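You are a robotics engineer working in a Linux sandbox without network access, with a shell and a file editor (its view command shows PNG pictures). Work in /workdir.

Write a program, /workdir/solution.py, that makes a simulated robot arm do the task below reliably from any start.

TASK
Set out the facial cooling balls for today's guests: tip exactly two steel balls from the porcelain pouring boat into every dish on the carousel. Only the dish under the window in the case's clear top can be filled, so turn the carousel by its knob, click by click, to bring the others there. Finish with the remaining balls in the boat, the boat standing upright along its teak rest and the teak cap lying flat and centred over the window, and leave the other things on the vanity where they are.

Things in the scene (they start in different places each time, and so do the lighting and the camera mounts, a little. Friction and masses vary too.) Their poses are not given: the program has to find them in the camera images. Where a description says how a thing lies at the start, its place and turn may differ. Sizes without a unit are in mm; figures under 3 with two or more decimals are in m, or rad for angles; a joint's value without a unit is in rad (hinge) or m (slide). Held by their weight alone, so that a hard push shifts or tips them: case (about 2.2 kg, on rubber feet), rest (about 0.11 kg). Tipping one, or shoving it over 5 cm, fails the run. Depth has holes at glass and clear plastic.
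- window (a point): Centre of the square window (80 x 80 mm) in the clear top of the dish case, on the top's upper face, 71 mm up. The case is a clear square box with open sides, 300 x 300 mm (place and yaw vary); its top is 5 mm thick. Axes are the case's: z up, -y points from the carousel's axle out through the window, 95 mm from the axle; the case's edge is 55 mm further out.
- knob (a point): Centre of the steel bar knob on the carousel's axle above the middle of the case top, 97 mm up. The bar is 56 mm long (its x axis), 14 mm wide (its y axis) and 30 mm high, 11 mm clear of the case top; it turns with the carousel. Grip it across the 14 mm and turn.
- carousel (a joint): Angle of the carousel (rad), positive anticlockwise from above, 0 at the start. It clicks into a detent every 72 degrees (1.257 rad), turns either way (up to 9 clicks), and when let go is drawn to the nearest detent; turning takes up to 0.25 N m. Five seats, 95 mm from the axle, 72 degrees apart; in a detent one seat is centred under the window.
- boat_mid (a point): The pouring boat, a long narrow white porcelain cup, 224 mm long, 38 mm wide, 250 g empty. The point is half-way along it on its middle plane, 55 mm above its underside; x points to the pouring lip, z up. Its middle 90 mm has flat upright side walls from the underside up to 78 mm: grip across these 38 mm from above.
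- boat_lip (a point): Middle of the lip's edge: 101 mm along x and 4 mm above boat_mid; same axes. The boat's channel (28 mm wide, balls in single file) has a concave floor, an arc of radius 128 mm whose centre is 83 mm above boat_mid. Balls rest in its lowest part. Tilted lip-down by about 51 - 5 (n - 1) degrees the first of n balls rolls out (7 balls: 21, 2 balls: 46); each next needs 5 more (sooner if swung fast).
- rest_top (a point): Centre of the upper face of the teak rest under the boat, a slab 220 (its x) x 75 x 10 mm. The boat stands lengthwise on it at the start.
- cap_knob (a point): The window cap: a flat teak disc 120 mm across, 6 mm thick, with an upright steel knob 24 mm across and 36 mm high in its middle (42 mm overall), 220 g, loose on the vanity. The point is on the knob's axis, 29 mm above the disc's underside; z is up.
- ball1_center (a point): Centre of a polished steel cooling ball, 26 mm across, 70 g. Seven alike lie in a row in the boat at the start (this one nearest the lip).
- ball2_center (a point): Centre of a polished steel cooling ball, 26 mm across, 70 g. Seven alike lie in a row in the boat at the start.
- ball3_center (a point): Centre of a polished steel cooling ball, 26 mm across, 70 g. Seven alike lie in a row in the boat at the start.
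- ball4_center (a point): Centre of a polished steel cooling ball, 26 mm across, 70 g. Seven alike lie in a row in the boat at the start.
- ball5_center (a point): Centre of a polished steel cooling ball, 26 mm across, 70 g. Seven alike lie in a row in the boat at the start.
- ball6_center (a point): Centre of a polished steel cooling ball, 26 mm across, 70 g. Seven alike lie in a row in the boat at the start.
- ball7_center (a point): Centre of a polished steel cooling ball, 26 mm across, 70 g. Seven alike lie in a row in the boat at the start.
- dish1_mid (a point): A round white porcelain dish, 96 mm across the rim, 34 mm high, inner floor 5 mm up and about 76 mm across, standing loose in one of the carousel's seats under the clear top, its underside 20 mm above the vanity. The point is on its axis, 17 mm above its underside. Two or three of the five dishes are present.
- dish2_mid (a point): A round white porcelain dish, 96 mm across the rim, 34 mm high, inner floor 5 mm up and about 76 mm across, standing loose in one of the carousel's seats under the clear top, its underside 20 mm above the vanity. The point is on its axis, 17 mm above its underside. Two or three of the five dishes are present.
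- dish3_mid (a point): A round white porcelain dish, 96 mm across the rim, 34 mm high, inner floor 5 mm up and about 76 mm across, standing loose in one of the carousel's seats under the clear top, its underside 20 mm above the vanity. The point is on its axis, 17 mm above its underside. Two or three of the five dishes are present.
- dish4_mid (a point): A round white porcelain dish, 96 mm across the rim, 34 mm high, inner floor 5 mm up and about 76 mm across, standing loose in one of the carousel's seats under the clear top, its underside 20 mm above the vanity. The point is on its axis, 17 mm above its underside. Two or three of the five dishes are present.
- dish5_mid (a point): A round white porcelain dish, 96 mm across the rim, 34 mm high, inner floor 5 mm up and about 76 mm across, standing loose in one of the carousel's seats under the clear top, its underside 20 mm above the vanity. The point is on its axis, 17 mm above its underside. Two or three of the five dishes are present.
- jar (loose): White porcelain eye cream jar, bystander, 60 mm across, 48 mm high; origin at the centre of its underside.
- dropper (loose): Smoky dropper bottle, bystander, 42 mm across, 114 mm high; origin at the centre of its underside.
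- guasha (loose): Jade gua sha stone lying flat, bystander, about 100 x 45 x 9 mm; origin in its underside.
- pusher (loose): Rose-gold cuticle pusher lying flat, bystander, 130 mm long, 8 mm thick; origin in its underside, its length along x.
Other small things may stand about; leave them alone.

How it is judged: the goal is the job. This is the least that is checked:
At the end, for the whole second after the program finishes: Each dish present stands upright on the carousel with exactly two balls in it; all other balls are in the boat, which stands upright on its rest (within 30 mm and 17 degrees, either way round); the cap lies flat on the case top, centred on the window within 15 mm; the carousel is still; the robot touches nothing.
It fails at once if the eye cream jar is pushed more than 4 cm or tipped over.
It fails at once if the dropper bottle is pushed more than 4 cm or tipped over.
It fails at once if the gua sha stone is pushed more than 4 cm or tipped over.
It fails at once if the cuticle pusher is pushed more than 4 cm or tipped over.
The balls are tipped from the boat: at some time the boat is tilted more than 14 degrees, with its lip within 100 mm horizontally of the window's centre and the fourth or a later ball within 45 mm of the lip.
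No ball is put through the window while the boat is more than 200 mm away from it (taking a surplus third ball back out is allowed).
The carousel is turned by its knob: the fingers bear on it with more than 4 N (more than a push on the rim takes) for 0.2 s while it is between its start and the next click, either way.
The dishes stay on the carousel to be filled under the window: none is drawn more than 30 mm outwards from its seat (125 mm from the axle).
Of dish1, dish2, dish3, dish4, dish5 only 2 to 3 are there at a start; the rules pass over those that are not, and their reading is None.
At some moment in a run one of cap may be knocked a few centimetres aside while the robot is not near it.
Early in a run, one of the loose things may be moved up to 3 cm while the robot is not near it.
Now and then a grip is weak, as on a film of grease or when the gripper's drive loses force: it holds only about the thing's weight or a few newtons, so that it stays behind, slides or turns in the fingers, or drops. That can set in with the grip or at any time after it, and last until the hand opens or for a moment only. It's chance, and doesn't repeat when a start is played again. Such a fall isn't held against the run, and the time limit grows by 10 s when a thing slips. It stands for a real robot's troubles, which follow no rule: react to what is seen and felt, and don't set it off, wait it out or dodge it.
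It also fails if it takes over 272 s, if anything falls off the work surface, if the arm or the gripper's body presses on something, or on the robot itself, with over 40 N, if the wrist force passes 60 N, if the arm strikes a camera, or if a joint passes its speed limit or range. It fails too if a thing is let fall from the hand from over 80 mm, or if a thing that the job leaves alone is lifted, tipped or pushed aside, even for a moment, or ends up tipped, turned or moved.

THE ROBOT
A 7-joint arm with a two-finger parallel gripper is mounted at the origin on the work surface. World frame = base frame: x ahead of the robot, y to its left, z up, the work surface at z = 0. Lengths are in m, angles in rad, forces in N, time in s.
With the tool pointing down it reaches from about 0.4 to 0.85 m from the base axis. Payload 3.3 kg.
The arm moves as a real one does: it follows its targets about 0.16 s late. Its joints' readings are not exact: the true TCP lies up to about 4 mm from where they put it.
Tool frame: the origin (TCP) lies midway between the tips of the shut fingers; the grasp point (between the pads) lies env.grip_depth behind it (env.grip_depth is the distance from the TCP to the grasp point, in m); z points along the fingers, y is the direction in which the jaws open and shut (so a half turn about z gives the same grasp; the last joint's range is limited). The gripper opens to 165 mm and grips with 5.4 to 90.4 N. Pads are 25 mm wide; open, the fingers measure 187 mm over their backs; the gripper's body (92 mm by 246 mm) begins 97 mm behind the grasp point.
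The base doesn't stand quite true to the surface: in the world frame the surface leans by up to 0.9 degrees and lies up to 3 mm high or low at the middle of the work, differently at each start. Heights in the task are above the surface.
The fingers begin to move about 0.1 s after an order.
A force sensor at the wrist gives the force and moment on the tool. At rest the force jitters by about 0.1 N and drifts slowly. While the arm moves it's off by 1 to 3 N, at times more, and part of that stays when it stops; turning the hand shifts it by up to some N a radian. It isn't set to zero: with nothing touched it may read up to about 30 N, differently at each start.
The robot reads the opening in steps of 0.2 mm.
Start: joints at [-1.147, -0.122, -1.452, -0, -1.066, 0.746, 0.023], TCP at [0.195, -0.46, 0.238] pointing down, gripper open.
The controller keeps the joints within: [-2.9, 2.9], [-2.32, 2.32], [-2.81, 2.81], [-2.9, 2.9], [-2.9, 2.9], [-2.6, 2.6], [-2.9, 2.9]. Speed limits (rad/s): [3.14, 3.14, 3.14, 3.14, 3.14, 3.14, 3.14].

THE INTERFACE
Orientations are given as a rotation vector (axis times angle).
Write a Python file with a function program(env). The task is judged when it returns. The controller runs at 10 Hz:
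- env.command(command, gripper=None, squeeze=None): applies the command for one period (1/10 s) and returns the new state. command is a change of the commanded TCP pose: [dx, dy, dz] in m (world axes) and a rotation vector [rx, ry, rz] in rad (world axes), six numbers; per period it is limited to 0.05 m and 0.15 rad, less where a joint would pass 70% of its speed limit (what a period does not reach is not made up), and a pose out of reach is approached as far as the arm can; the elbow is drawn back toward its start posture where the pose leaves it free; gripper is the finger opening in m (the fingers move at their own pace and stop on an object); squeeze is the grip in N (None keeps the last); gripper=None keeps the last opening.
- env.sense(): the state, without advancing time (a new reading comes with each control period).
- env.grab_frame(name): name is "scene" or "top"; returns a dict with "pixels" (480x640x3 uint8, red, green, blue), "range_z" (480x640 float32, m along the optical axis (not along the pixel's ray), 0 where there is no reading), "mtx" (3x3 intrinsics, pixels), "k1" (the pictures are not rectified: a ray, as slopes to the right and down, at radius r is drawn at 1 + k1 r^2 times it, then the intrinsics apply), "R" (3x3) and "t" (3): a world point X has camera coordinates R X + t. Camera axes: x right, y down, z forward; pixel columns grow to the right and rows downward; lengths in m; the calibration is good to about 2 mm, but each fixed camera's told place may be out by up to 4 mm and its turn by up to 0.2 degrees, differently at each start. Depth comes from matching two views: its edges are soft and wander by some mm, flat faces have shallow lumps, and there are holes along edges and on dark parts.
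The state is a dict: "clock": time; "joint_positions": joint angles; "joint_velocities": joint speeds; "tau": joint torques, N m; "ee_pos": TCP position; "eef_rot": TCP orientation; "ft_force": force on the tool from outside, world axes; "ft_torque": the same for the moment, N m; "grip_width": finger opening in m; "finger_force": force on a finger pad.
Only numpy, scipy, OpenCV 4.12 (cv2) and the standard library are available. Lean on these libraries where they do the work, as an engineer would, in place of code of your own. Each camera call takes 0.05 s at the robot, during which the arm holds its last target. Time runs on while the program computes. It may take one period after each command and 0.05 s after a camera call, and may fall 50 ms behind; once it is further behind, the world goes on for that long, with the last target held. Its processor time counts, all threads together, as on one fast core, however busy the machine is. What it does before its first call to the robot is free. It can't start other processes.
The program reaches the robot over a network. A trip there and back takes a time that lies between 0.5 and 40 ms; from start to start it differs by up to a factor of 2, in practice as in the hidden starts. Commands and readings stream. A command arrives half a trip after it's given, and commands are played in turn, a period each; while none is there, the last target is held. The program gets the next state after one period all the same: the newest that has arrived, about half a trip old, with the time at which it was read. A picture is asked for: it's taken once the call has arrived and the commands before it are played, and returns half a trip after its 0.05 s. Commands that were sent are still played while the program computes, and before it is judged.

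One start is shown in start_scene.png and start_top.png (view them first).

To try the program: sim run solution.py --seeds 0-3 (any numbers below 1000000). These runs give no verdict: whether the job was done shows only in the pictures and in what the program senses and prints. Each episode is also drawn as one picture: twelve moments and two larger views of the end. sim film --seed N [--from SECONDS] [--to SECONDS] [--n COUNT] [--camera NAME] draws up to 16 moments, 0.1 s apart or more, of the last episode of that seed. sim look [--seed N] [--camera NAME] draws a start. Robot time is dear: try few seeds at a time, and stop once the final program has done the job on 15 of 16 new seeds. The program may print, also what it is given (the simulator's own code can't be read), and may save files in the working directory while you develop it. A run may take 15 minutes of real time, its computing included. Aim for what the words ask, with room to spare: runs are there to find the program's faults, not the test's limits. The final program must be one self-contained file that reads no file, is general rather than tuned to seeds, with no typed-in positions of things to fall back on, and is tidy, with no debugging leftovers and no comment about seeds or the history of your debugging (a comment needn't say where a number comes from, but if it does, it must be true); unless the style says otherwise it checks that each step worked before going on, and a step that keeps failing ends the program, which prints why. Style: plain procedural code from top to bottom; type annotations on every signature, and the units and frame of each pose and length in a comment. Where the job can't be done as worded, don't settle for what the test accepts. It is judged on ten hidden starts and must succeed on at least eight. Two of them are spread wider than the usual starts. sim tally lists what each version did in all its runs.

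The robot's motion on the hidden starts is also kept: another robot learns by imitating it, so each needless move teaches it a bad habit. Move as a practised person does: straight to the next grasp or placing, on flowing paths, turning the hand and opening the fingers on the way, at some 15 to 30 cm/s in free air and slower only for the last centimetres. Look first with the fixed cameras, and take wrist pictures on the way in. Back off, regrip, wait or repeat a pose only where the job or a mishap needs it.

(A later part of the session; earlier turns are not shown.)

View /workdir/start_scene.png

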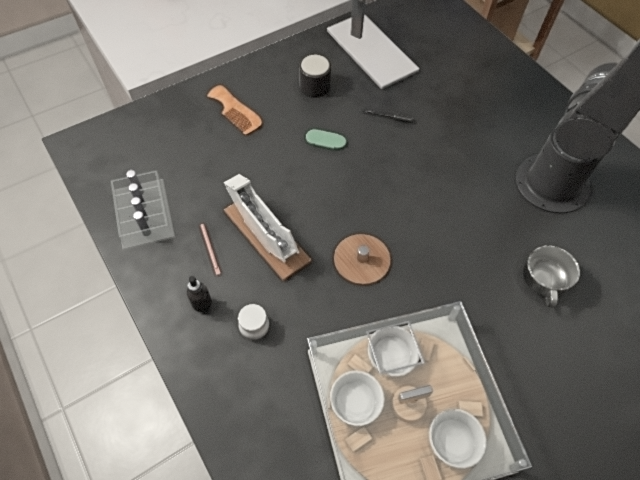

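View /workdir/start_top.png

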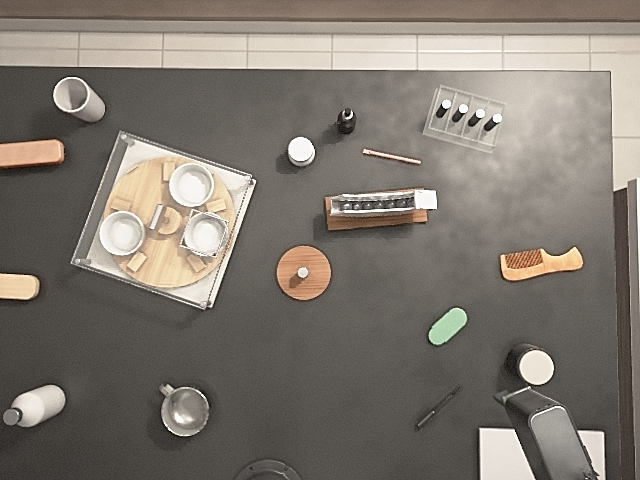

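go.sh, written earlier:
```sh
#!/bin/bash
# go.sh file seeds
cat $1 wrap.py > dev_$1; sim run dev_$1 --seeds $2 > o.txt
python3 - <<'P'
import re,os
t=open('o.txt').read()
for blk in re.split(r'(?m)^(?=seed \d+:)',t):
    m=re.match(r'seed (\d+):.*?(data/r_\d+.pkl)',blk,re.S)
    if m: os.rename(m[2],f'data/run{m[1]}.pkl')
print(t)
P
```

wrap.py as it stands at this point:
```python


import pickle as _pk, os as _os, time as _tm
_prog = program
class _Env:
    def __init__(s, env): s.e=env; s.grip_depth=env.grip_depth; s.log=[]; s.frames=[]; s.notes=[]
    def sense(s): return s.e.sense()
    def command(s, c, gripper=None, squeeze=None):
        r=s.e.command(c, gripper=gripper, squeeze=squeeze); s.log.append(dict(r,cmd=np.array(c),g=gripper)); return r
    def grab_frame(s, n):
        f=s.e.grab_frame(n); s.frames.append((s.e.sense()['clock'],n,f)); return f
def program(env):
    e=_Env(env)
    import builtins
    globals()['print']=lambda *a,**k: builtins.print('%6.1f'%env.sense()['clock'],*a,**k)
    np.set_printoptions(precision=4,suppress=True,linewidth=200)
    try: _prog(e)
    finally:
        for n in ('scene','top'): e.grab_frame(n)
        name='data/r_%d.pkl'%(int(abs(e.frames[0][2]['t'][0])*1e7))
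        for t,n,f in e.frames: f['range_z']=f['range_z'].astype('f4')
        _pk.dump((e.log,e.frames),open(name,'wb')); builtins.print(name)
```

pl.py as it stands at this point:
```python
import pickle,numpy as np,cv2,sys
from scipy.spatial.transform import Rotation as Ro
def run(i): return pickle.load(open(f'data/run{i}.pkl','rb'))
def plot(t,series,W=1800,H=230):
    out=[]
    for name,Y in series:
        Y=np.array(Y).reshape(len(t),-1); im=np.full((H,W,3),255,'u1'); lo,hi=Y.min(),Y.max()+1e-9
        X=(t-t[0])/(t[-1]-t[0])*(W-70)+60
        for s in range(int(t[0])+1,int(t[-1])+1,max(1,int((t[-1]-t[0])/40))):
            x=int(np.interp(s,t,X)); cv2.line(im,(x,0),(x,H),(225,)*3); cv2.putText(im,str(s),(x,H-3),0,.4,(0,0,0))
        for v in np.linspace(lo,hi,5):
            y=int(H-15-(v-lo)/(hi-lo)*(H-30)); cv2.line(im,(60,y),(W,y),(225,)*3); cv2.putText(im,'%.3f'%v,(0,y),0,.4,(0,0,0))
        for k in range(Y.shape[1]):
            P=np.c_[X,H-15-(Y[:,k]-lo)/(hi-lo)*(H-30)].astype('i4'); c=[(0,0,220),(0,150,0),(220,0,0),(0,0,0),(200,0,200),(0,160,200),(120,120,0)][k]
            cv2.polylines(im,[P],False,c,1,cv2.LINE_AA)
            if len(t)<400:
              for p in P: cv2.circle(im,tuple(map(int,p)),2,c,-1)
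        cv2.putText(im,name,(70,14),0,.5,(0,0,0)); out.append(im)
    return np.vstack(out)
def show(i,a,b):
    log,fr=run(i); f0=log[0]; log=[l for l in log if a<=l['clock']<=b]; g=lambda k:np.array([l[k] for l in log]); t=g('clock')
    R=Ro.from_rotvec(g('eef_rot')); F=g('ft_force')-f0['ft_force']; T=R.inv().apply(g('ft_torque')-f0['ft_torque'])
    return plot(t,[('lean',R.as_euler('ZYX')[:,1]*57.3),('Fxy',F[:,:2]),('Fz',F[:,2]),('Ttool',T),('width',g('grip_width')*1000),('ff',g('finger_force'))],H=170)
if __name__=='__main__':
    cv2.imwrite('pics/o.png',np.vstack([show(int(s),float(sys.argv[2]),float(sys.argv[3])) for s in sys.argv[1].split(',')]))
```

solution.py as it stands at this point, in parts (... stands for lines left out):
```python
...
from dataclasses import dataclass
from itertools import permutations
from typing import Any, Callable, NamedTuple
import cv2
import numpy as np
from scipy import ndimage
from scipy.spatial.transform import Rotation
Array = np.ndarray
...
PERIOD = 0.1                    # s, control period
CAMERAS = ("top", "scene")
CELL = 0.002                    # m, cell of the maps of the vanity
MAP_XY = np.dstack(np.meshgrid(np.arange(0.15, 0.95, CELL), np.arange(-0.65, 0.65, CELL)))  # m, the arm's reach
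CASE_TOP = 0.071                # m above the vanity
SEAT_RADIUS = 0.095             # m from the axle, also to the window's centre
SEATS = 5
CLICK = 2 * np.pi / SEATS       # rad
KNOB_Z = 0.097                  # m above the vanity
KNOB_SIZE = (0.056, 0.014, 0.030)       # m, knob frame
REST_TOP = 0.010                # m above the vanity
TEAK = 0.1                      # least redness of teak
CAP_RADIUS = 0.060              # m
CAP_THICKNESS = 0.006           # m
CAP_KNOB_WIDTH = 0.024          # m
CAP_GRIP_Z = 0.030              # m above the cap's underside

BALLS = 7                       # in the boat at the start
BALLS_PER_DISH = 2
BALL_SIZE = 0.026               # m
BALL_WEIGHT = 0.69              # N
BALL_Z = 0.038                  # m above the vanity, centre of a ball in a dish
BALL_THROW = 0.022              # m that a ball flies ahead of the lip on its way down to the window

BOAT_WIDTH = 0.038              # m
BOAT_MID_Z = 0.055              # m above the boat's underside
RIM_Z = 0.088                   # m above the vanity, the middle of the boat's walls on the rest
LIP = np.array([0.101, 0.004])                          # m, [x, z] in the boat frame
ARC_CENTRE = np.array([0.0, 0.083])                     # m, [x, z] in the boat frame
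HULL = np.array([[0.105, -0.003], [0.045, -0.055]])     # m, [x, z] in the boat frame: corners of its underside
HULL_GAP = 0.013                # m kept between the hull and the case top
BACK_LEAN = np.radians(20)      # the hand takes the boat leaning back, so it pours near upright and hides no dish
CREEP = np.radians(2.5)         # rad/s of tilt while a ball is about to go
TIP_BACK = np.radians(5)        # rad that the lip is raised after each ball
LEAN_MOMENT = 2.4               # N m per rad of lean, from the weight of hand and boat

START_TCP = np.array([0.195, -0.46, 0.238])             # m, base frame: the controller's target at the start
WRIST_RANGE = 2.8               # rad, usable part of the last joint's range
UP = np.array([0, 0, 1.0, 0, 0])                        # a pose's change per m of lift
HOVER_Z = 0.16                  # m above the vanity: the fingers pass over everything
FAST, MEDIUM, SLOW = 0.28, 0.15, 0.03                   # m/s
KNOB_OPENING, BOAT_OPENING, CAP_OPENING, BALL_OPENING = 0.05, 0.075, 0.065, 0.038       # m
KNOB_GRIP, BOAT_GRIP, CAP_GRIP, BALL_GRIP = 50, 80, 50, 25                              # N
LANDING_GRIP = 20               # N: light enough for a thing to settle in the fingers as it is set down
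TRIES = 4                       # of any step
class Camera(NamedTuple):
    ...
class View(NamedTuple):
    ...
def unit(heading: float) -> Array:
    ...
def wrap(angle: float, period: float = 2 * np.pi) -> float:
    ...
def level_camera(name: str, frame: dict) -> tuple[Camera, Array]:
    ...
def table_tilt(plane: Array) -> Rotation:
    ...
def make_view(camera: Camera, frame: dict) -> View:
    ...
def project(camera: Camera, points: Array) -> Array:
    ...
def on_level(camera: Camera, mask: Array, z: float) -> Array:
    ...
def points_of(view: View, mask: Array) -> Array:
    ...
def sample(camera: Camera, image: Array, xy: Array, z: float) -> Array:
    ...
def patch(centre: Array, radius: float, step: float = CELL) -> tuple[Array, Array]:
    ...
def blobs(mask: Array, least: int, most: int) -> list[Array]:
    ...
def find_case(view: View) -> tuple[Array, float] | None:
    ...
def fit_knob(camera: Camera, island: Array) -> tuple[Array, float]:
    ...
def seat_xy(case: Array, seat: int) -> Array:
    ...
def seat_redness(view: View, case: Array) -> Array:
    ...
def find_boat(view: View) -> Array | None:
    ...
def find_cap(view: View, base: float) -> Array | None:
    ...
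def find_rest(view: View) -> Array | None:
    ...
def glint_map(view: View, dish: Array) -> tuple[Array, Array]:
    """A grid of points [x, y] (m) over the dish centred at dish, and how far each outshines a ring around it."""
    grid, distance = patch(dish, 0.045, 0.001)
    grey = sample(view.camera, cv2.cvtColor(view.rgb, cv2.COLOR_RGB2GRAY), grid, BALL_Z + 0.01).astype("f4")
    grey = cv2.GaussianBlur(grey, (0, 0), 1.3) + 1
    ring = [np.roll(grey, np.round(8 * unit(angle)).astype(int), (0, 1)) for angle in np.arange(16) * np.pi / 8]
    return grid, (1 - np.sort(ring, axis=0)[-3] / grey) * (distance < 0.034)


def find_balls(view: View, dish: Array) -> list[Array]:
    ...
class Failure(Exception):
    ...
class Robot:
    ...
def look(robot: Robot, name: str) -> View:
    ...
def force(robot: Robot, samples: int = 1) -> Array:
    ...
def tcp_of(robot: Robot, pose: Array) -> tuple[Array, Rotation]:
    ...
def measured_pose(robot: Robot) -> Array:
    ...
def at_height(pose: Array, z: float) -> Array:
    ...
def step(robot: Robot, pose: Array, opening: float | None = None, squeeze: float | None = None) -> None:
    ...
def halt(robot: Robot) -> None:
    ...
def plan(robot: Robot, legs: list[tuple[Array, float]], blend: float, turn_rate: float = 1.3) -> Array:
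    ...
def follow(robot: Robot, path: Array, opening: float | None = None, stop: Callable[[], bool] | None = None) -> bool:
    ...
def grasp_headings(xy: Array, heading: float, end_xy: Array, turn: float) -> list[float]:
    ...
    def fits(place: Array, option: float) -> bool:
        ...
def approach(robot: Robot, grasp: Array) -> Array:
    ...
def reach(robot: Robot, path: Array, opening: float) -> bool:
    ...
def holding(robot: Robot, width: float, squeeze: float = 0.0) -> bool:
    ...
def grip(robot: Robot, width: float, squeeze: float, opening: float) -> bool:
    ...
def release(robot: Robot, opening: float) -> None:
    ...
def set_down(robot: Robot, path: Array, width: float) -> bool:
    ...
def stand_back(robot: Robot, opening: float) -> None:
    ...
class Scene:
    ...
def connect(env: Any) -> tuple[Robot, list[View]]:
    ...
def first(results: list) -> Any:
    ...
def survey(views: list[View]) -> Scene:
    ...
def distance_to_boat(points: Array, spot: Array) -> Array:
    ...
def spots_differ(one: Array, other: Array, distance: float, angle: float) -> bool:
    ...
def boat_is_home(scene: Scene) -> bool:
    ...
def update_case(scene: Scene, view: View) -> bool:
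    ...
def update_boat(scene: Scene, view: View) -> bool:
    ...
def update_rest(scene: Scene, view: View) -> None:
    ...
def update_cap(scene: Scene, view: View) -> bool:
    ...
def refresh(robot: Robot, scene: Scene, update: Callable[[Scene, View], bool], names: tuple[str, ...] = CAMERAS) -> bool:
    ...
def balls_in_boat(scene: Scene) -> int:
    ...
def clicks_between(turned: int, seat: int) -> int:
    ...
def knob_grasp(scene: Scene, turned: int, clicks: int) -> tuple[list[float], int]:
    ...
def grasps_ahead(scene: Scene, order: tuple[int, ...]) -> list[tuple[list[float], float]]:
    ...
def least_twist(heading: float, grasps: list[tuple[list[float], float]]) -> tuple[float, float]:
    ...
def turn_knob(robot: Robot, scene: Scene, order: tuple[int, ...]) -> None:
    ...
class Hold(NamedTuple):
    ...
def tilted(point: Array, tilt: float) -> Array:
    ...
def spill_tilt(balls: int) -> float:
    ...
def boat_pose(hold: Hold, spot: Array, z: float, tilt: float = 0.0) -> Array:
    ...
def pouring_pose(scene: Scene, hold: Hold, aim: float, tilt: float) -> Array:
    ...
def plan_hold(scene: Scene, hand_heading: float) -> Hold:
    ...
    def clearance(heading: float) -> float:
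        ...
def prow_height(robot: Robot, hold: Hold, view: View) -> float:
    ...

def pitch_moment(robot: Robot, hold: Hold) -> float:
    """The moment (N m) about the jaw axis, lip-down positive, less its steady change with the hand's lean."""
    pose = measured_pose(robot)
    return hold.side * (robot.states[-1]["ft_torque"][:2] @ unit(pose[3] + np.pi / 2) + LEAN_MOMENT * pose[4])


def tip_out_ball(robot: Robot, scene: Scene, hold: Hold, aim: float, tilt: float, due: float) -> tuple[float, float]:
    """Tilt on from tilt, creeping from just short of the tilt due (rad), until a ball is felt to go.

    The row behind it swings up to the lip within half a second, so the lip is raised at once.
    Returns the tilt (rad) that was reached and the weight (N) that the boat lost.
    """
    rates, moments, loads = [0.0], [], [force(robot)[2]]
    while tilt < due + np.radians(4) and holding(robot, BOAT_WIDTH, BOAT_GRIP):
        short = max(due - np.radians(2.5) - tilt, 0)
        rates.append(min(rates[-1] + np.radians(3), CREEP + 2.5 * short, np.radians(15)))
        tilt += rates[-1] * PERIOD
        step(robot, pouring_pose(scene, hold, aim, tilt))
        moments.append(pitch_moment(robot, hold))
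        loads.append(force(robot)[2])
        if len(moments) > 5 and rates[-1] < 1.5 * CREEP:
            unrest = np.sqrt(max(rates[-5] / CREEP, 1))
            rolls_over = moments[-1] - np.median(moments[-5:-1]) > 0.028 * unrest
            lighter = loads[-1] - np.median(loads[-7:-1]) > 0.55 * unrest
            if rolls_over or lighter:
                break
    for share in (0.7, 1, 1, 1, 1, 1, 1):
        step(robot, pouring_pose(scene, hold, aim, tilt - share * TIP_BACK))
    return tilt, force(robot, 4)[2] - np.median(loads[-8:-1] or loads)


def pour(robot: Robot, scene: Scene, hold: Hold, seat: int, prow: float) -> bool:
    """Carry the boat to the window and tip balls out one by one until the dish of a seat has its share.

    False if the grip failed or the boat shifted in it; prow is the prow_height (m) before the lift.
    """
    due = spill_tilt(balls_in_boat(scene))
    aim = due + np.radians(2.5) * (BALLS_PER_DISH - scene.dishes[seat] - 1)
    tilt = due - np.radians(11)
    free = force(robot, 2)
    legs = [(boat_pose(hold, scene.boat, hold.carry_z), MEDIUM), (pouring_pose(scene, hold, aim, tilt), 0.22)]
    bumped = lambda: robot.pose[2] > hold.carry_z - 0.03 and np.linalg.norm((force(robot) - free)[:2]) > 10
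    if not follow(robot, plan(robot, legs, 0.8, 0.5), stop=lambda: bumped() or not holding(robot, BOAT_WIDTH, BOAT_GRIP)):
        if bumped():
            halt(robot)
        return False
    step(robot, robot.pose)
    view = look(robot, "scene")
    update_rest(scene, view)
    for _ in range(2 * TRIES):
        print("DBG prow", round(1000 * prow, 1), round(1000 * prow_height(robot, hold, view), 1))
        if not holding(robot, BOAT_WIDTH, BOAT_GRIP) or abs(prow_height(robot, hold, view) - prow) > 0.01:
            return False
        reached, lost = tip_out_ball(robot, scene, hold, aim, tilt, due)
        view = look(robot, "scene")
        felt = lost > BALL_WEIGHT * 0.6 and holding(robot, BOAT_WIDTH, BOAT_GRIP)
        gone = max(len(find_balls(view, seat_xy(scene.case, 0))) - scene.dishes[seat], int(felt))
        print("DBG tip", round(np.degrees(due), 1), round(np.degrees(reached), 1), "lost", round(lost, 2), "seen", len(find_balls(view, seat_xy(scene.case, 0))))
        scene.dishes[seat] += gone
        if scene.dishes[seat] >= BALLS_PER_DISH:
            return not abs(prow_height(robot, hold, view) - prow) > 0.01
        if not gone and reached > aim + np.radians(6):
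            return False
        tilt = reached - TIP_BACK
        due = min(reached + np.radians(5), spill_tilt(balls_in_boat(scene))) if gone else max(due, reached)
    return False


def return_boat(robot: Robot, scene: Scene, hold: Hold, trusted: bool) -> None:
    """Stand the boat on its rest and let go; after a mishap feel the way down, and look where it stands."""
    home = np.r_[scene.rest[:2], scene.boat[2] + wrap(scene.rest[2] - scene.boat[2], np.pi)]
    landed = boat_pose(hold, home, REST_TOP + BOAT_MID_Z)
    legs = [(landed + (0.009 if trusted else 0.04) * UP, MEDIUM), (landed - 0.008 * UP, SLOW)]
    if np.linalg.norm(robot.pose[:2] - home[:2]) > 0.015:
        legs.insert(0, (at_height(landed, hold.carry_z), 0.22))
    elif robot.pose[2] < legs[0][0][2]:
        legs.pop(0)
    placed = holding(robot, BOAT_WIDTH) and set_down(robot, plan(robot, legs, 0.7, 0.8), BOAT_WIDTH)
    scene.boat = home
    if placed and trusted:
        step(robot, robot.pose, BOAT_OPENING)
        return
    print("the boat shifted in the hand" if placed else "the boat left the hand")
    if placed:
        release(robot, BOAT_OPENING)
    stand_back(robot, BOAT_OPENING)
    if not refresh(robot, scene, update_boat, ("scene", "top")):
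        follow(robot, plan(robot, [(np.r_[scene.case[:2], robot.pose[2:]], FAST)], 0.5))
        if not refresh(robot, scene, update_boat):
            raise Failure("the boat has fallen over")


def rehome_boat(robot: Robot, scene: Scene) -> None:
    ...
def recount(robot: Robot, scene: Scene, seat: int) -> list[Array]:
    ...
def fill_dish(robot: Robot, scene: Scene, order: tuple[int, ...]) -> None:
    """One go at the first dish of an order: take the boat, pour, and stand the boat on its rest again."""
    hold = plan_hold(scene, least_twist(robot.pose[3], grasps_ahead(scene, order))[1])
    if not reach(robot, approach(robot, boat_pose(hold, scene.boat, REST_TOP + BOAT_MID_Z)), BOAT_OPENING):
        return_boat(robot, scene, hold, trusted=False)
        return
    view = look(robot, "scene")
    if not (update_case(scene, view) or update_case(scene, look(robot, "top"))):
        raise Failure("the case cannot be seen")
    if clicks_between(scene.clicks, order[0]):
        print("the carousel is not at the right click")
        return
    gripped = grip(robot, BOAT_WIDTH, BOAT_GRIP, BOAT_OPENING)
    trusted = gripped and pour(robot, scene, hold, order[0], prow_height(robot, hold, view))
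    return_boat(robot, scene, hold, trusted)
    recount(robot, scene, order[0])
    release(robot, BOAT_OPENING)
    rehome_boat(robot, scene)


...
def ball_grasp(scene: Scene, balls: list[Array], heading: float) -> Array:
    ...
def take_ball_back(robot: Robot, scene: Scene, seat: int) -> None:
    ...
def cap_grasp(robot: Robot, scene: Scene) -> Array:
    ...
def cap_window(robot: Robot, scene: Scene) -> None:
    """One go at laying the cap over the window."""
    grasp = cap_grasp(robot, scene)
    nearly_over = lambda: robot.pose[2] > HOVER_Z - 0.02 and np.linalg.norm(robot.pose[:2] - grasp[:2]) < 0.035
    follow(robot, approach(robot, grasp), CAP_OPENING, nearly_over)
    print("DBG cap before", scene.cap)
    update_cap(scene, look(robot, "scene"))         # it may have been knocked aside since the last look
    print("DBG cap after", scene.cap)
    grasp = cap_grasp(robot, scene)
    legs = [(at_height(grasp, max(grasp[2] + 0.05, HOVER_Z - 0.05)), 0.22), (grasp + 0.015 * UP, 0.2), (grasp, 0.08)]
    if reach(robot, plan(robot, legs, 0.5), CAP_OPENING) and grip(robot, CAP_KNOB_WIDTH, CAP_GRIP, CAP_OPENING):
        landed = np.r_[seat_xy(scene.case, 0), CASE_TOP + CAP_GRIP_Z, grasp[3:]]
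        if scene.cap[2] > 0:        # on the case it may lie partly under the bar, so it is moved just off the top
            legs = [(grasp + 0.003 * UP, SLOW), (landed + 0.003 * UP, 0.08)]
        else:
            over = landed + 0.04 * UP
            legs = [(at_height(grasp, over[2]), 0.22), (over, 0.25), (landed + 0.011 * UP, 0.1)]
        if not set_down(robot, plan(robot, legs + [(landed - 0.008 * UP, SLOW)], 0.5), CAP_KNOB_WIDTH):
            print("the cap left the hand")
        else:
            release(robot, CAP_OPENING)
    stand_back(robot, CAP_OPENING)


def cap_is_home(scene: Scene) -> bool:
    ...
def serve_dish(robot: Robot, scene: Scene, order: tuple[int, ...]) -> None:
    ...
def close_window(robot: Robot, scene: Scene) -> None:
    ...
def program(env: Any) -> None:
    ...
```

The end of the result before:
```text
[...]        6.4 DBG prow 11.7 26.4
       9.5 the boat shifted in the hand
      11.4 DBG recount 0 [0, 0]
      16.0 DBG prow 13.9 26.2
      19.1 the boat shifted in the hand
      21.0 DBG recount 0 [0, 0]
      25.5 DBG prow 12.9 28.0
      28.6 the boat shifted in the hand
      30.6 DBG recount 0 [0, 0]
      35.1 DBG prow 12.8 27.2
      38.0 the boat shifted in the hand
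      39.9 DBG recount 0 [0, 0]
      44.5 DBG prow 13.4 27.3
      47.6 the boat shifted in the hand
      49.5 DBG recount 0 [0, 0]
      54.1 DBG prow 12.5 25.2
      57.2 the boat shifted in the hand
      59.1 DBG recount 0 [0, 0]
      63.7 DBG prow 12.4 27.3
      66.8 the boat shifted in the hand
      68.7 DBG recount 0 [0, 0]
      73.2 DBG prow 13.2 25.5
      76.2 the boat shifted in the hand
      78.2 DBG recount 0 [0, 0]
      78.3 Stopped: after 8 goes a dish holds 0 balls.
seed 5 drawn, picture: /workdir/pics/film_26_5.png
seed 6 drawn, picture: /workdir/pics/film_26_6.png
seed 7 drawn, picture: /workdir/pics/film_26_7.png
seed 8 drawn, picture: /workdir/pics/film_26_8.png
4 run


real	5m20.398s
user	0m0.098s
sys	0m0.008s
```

```bash
cd /workdir; rm -f data/r_*; python3 pl.py 5 29 35; cp pics/o.png pics/o1.png;  python3 pl.py 5 47.5 54; sim film --seed 5 --from 48.6 --to 51.6 --n 12 --camera scene;  sim film --seed 6 --from 52.9 --to 54.4 --n 4 --camera scene; python3 - <<'E'
s=open('wrap.py').read()
s=s.replace("""        for t,n,f in e.frames: f['range_z']=f['range_z'].astype('f4')
        _pk.dump((e.log,e.frames),open(name,'wb')); builtins.print(name)""","""        _os.makedirs(name,exist_ok=True); _pk.dump(e.log,open(name+'/log','wb'))
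        for k,x in enumerate(e.frames): _pk.dump(x,open(name+'/f%03d'%k,'wb'))
        builtins.print(name)""")
open('wrap.py','w').write(s)
s=open('go.sh').read().replace("if m: os.rename(m[2],f'data/run{m[1]}.pkl')","if m: os.system(f'rm -rf data/run{m[1]}.pkl'); os.rename(m[2],f'data/run{m[1]}.pkl')")
open('go.sh','w').write(s)
s=open('pl.py').read().replace("def run(i): return pickle.load(open(f'data/run{i}.pkl','rb'))","""import os,glob
def run(i):
    p=f'data/run{i}.pkl'
    if os.path.isfile(p): return pickle.load(open(p,'rb'))
    return pickle.load(open(p+'/log','rb')),[pickle.load(open(x,'rb')) for x in sorted(glob.glob(p+'/f*'))]""")
open('pl.py','w').write(s)
E
df -h . | tail -1
```

View /workdir/pics/o1.png

View /workdir/pics/o.png

View /workdir/pics/part_2_5.png

View /workdir/pics/part_3_6.png

```text
picture: /workdir/pics/part_2_5.png
picture: /workdir/pics/part_3_6.png
/dev/vda        252G  2.9G   79G   4% /
```

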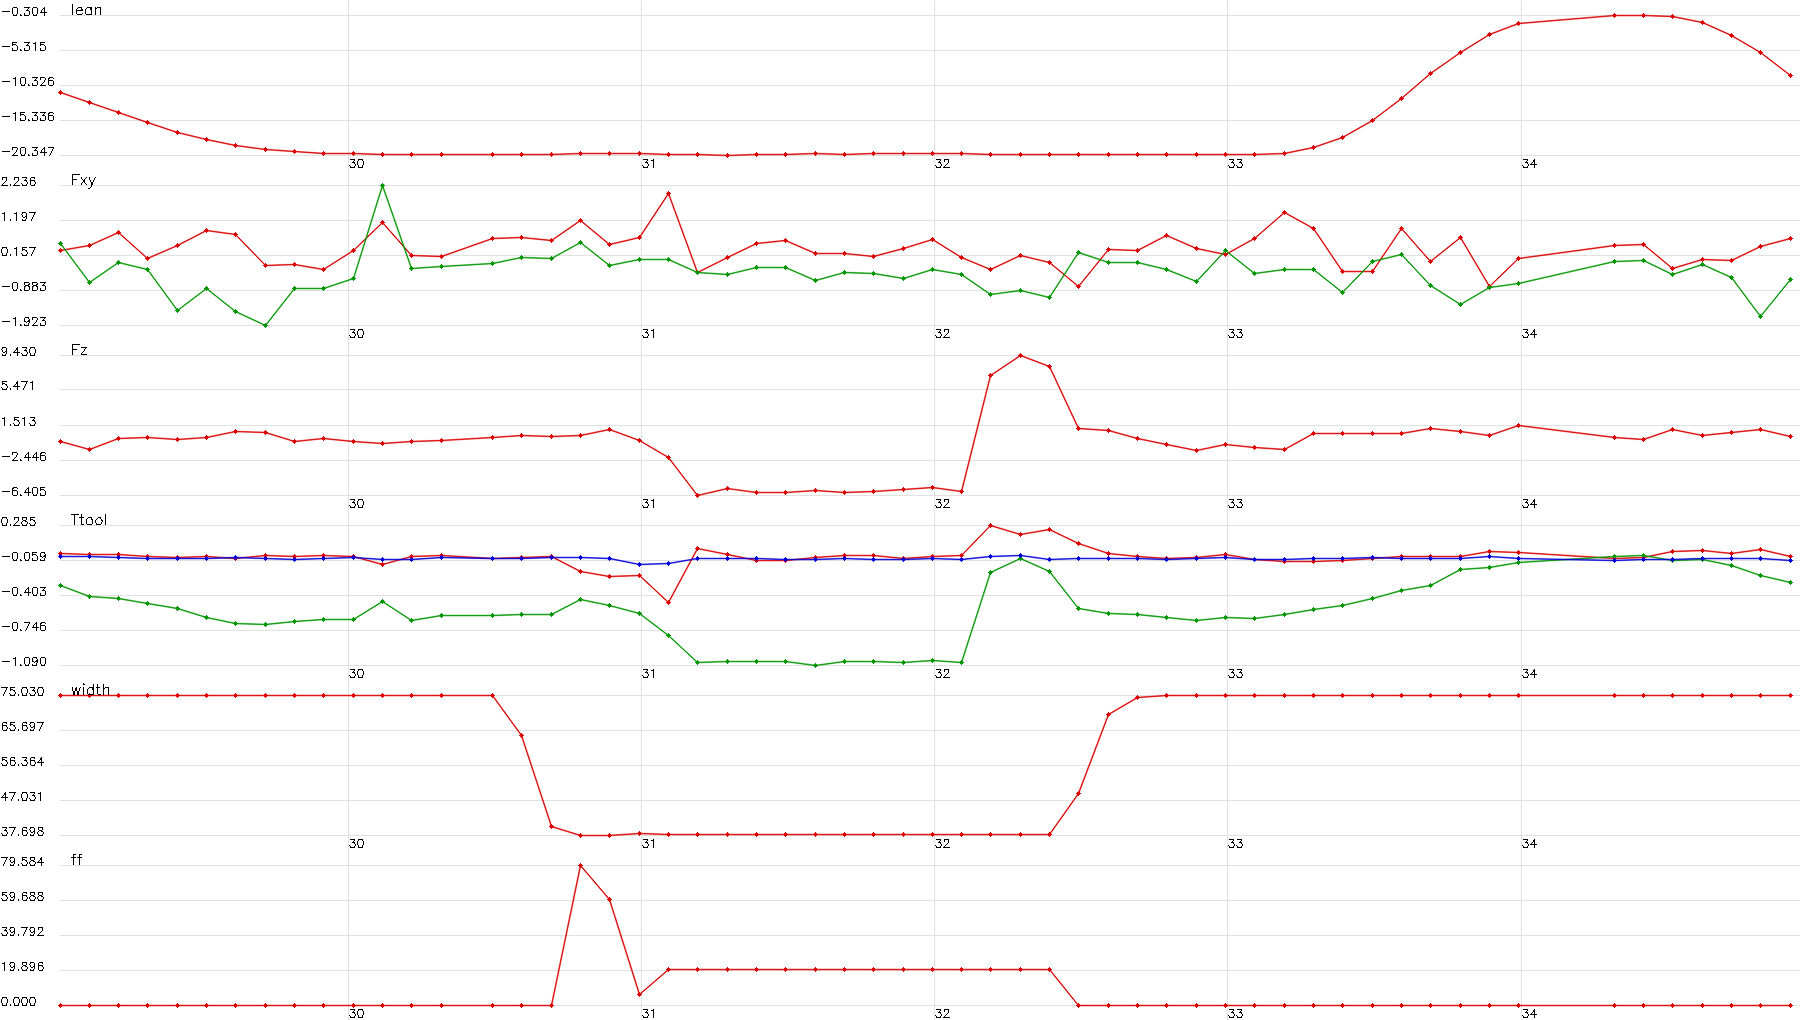

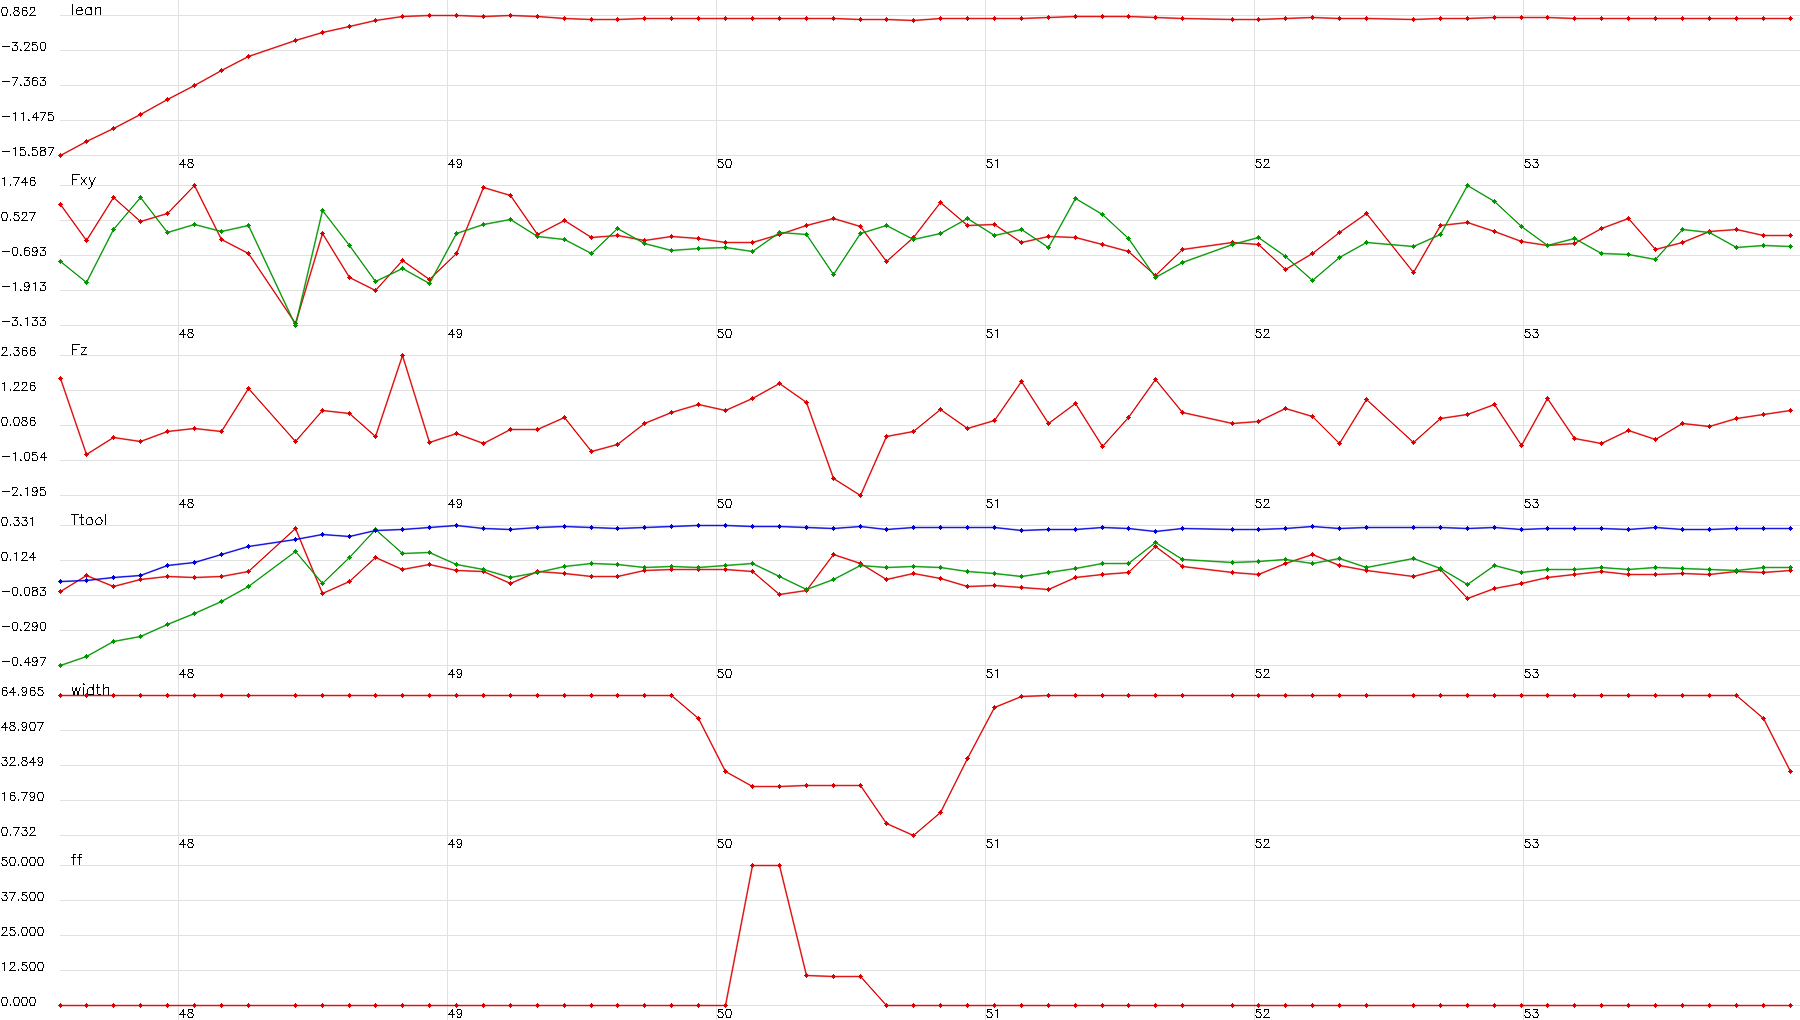

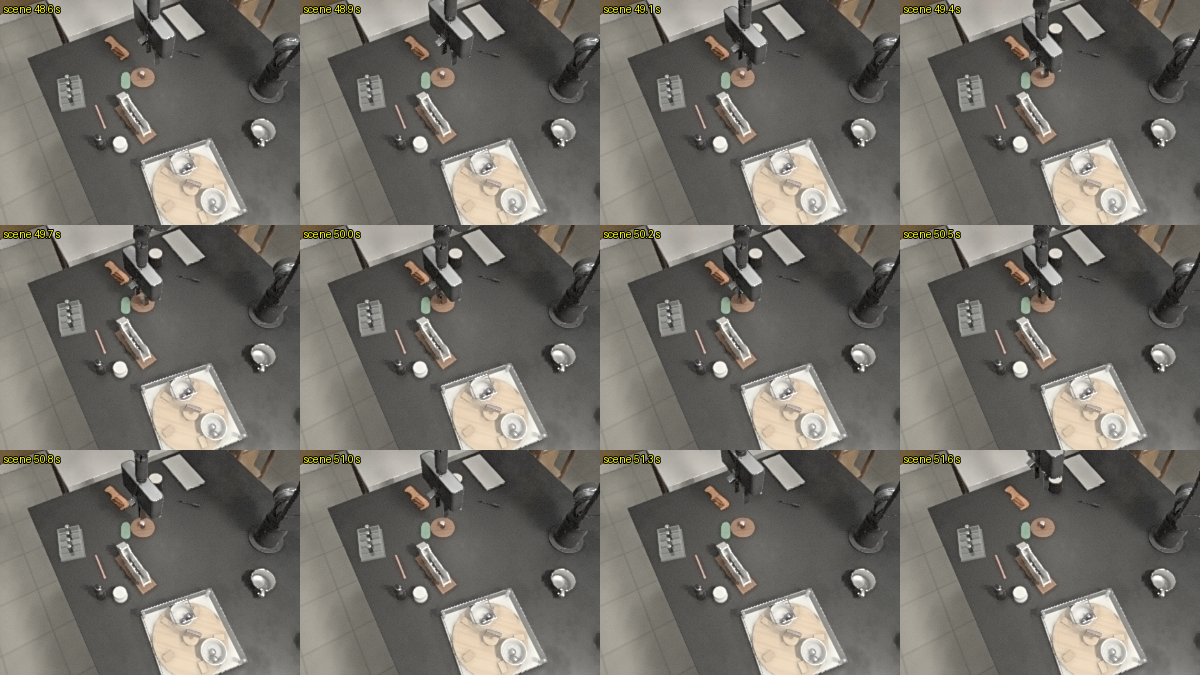

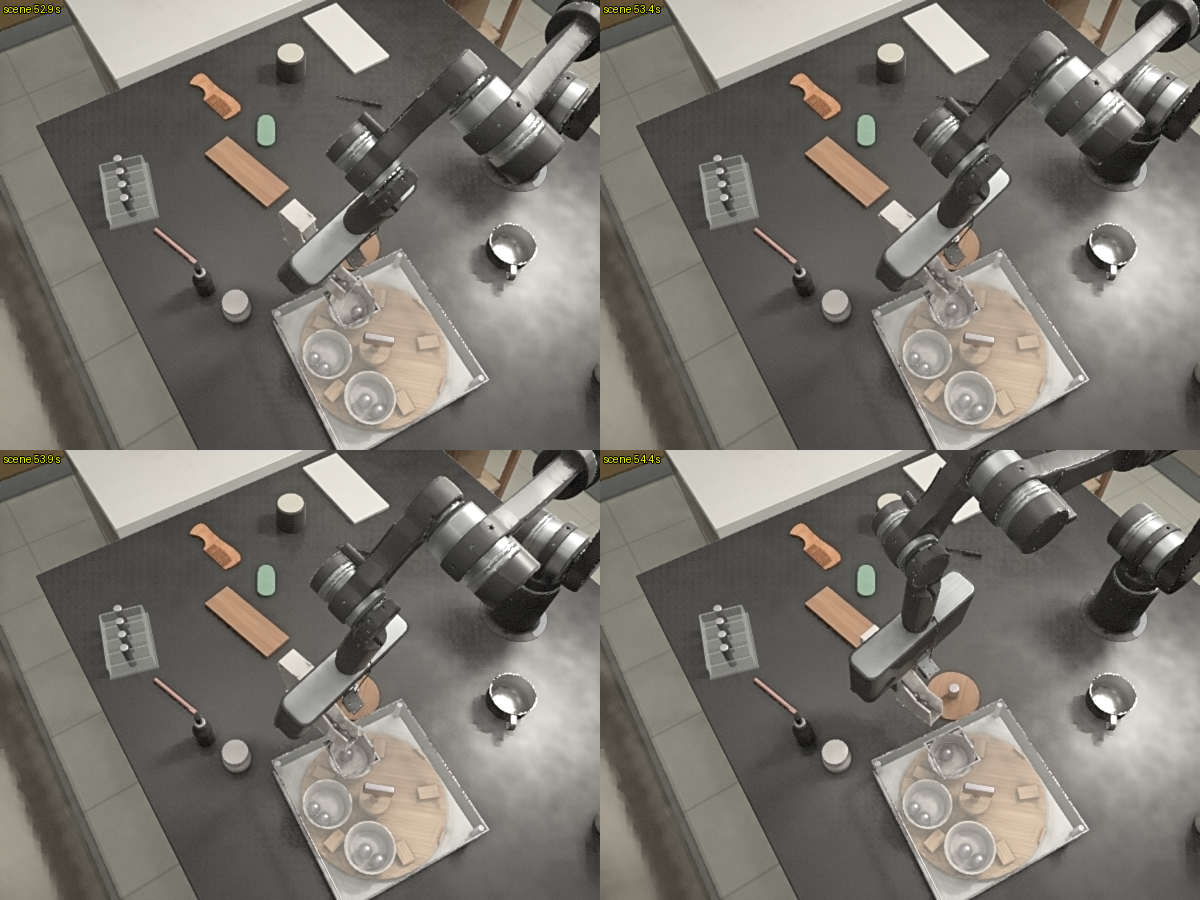

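```bash
cd /workdir; python3 - <<'E'
def rep(f,*pairs):
    s=open(f).read()
    for a,b in pairs:
        assert s.count(a)==1,(f,a,s.count(a)); s=s.replace(a,b)
    open(f,'w').write(s)
rep('b_see.py',('''    return grid, (1 - np.sort(ring, axis=0)[-3] / grey) * (distance < 0.034)''',
'''    hidden = ndimage.binary_dilation(sample(view.camera, view.height, grid, BALL_Z + 0.01) > CASE_TOP + 0.01, iterations=5)
    return grid, (1 - np.sort(ring, axis=0)[-3] / grey) * ((distance < 0.034) & ~hidden)'''))
rep('a_head.py',('BALL_THROW = 0.022 ','BALL_THROW = 0.023 '),('TIP_BACK = np.radians(5) ','TIP_BACK = np.radians(4.5) '),
('HULL_GAP =','PROW_Z = 0.024                  # m above boat_mid, the walls beside the lip as the soft depth picture shows them\nHULL_GAP ='))
s=open('d_task.py').read()
a=s.index('def tip_out_ball'); b=s.index('def return_boat')
s=s[:a]+'''def tip_out_ball(robot: Robot, scene: Scene, hold: Hold, aim: float, tilt: float, due: float,
                 limit: float) -> tuple[float, float]:
    """Tilt on from tilt, creeping from just short of the tilt due up to a limit (rad), until a ball is felt to go.

    The row behind it swings up to the lip within half a second, so the lip is raised at once.
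    Returns the tilt (rad) that was reached and the weight (N) that the boat lost.
    """
    rates, moments, loads = [0.0], [], [force(robot)[2]]
    while tilt < limit and holding(robot, BOAT_WIDTH, BOAT_GRIP):
        short = max(due - np.radians(2.5) - tilt, 0)
        rates.append(min(rates[-1] + np.radians(3), CREEP + 2.5 * short, np.radians(15)))
        tilt += rates[-1] * PERIOD
        step(robot, pouring_pose(scene, hold, aim, tilt))
        moments.append(pitch_moment(robot, hold))
        loads.append(force(robot)[2])
        if len(moments) > 5 and rates[-1] < 1.5 * CREEP:
            unrest = np.sqrt(max(rates[-5] / CREEP, 1))
            rolls_over = moments[-1] - np.median(moments[-5:-1]) > 0.028 * unrest
            lighter = loads[-1] - np.median(loads[-7:-1]) > 0.55 * unrest
            if rolls_over or lighter:
                break
    for share in (0.75, 1, 1, 1, 1, 1, 1):
        step(robot, pouring_pose(scene, hold, aim, tilt - share * TIP_BACK))
        if not holding(robot, BOAT_WIDTH, BOAT_GRIP):
            return tilt, 0.0
    return tilt, force(robot, 4)[2] - np.median(loads[-8:-1] or loads)


def carry_to_window(robot: Robot, scene: Scene, hold: Hold, ready: Array) -> bool:
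    """Lift the boat and carry it to the pose ready for pouring. False if the grip failed or the boat shifted in it."""
    free = force(robot, 2)
    for pose in plan(robot, [(boat_pose(hold, scene.boat, hold.carry_z), MEDIUM), (ready, 0.22)], 0.8, 0.5):
        step(robot, pose)
        if not holding(robot, BOAT_WIDTH, BOAT_GRIP):
            return False
        if pose[2] > hold.carry_z - 0.03 and np.linalg.norm((force(robot) - free)[:2]) > 10:
            halt(robot)
            return False
    step(robot, ready)
    view = look(robot, "scene")
    update_rest(scene, view)
    print("DBG prow", round(1000 * prow_height(robot, hold, view), 1))
    return not abs(prow_height(robot, hold, view) - PROW_Z) > 0.013


def pour(robot: Robot, scene: Scene, hold: Hold, seat: int) -> bool:
    """Take the boat to the window and tip balls out one by one until the dish of a seat has its share.

    The last ball is not waited for up to a tilt at which one more could come. False if the grip failed.
    """
    due = spill_tilt(balls_in_boat(scene))
    empty = scene.dishes[seat] == 0
    aim, tilt, limit = due + np.radians(2 if empty else 0), due - np.radians(11), due + np.radians(6 if empty else 3.5)
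    if not carry_to_window(robot, scene, hold, pouring_pose(scene, hold, aim, tilt)):
        return False
    for _ in range(2 * TRIES):
        reached, lost = tip_out_ball(robot, scene, hold, aim, tilt, due, limit)
        if not holding(robot, BOAT_WIDTH, BOAT_GRIP):
            return False
        seen = len(find_balls(look(robot, "scene"), seat_xy(scene.case, 0)))
        gone = max(seen - scene.dishes[seat], int(lost > 0.55 * BALL_WEIGHT))       # the lip may hide a ball
        print("DBG tip", round(np.degrees(due), 1), round(np.degrees(reached), 1), "lost", round(lost, 2), "seen", seen)
        late = reached - spill_tilt(balls_in_boat(scene))
        scene.dishes[seat] += gone
        if scene.dishes[seat] >= BALLS_PER_DISH or (reached >= limit and not gone):
            break
        tilt = reached - TIP_BACK
        if gone:
            due = spill_tilt(balls_in_boat(scene)) + min(late, 0)
            limit = spill_tilt(balls_in_boat(scene)) + max(late + np.radians(0.7), np.radians(2.2))
    return True


'''+s[b:]
open('d_task.py','w').write(s)
rep('d_task.py',
('pour(robot, scene, hold, order[0], prow_height(robot, hold, view))','pour(robot, scene, hold, order[0])'),
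('''    view = look(robot, "scene")
    if not (update_case(scene, view) or update_case(scene, look(robot, "top"))):''','''    if not refresh(robot, scene, update_case, ("scene", "top")):'''),
('''    placed = holding(robot, BOAT_WIDTH) and set''','''    trusted = trusted or robot.pose[2] < landed[2] + 0.012      # it has hardly left the rest
    placed = holding(robot, BOAT_WIDTH) and set'''),
('''        if not set_down(robot, plan(robot, legs + [(landed - 0.008 * UP, SLOW)], 0.5), CAP_KNOB_WIDTH):
            print("the cap left the hand")
        else:
            release(robot, CAP_OPENING)
''','''        path = plan(robot, legs + [(landed - 0.008 * UP, SLOW)], 0.5)
        if follow(robot, path[:4], stop=lambda: not holding(robot, CAP_KNOB_WIDTH, CAP_GRIP)):
            path = path[4:]
        else:
            print("the grip on the cap gave way")
            halt(robot)
            path = plan(robot, [(grasp, 0.06)], 0.2)
        if set_down(robot, path, CAP_KNOB_WIDTH):
            release(robot, CAP_OPENING)
        else:
            print("the cap left the hand")
'''))
E
cat a_head.py b_see.py c_move.py d_task.py > solution.py; time ./go.sh solution.py 6-9
```

```text
seed 6: ran (74.53 s, 0.07 s of it while the program computed)
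  peaks (forces smoothed over 0.04 s; joint_speed as a share of its limit): {'wrist_N': 20.1, 'joint_speed': 0.63}
  printed:
       0.2 DBG [0.5731 0.1895 1.469 ] (0, 4, 3) [ 0.5678 -0.3335  1.7833] [ 0.4652 -0.0707  0.    ]
       6.3 DBG prow 22.3
       9.9 DBG tip 20.5 22.4 lost 0.66 seen 1
      12.9 DBG tip 25.5 26.5 lost 0.57 seen 2
      16.0 DBG recount 2 [2, 2]
      28.3 DBG prow 24.0
      30.6 DBG tip 30.5 29.1 lost 0.77 seen 1
      33.6 DBG tip 34.1 35.0 lost 0.92 seen 2
      36.8 DBG recount 2 [2, 2]
      49.1 DBG prow 21.3
      51.4 DBG tip 40.5 39.1 lost 0.81 seen 2
      54.6 DBG recount 2 [1, 1]
      59.0 DBG prow 19.4
      62.2 DBG tip 45.5 46.4 lost 1.03 seen 2
      65.4 DBG recount 2 [2, 2]
      67.4 DBG cap before [ 0.4663 -0.0296  0.    ]
      67.5 DBG cap after [ 0.4664 -0.0296  0.    ]
      73.0 DBG cap [ 0.0004 -0.0017]
      73.1 Done: 3 dishes filled, the boat on its rest, the window capped.
    data/r_1337229.pkl
seed 7: ran (68.26 s, 0.07 s of it while the program computed)
  peaks (forces smoothed over 0.04 s; joint_speed as a share of its limit): {'wrist_N': 22.24, 'joint_speed': 0.52}
  printed:
       0.2 DBG [0.5753 0.2229 1.3517] (0, 1, 4) [ 0.5961 -0.3151  1.5786] [ 0.4321 -0.1721  0.    ]
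       6.4 DBG prow 20.4
       9.6 DBG tip 20.5 21.4 lost 0.64 seen 1
      12.1 DBG tip 25.5 25.0 lost 0.51 seen 2
      14.9 DBG recount 2 [2, 2]
      27.4 DBG prow 24.7
      29.6 DBG tip 30.5 29.1 lost 0.92 seen 1
      32.8 DBG tip 34.1 35.2 lost 0.72 seen 2
      36.0 DBG recount 2 [2, 2]
      49.6 DBG prow 23.9
      51.9 DBG tip 40.5 39.1 lost 0.67 seen 1
      55.4 DBG tip 44.1 46.0 lost 0.38 seen 2
      58.5 DBG recount 2 [2, 2]
      60.4 DBG cap before [ 0.3776 -0.1559  0.    ]
      60.4 DBG cap after [ 0.3776 -0.1558  0.    ]
      66.7 DBG cap [-0.0016 -0.0021]
      66.8 Done: 3 dishes filled, the boat on its rest, the window capped.
    data/r_1163240.pkl
seed 8: stopped at 57.24 s: the force at the wrist passed 60 N (57.24 s, 0.11 s of it while the program computed)
  peaks (forces smoothed over 0.04 s; joint_speed as a share of its limit): {'wrist_N': 60.66, 'joint_speed': 0.43}
  printed:
       0.2 DBG [0.5624 0.2277 1.8013] (0, 4, 1) [ 0.6726 -0.1181  1.3837] [ 0.4429 -0.2028  0.    ]
       6.4 DBG prow 27.7
       9.6 DBG tip 20.5 21.4 lost 0.52 seen 1
      12.4 DBG tip 25.5 25.8 lost 0.78 seen 2
      14.9 DBG recount 2 [2, 2]
      25.9 DBG prow 26.4
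      28.2 DBG tip 30.5 29.4 lost 0.75 seen 1
      31.2 DBG tip 34.4 35.0 lost 0.28 seen 2
      33.8 DBG recount 2 [2, 2]
      45.6 DBG prow 26.4
      47.9 DBG tip 40.5 39.1 lost 0.6 seen 1
      51.4 DBG tip 44.1 46.2 lost 0.64 seen 2
      54.1 DBG recount 2 [2, 2]
      56.0 DBG cap before [ 0.4429 -0.2028  0.    ]
      56.0 DBG cap after [ 0.4429 -0.2028  0.    ]
      57.1 the fingers landed on something
seed 9: ran (75.59 s, 0.07 s of it while the program computed)
  peaks (forces smoothed over 0.04 s; joint_speed as a share of its limit): {'wrist_N': 17.04, 'joint_speed': 0.5}
  printed:
       0.2 DBG [0.5946 0.1897 1.7942] (1, 4, 3) [ 0.5915 -0.2411  1.4736] [ 0.4599 -0.1355  0.    ]
      11.4 DBG recount 0 [0, 0]
      15.4 DBG prow 24.0
      17.5 DBG tip 20.5 18.9 lost 0.24 seen 1
      20.7 DBG tip 23.9 25.0 lost 0.72 seen 2
      23.4 DBG recount 2 [2, 2]
      35.8 DBG prow 27.6
      38.0 DBG tip 30.5 28.9 lost 0.61 seen 1
      40.3 DBG tip 33.9 32.7 lost 0.04 seen 1
      43.1 DBG tip 33.9 35.1 lost 0.77 seen 2
      45.9 DBG recount 2 [2, 2]
      57.2 DBG prow 25.3
      59.5 DBG tip 40.5 39.1 lost 0.71 seen 1
      63.1 DBG tip 44.1 46.2 lost 0.88 seen 1
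      65.8 DBG recount 2 [2, 1]
      67.6 DBG cap before [ 0.4276 -0.1698  0.    ]
      67.7 DBG cap after [ 0.4276 -0.1697  0.    ]
      74.1 DBG cap [0.0011 0.0004]
      74.1 Done: 3 dishes filled, the boat on its rest, the window capped.
    data/r_1034415.pkl
seed 6 drawn, picture: /workdir/pics/film_30_6.png
seed 7 drawn, picture: /workdir/pics/film_30_7.png
seed 8 drawn, picture: /workdir/pics/film_30_8.png
seed 9 drawn, picture: /workdir/pics/film_30_9.png
4 run


real	3m56.121s
user	0m0.074s
sys	0m0.052s
```

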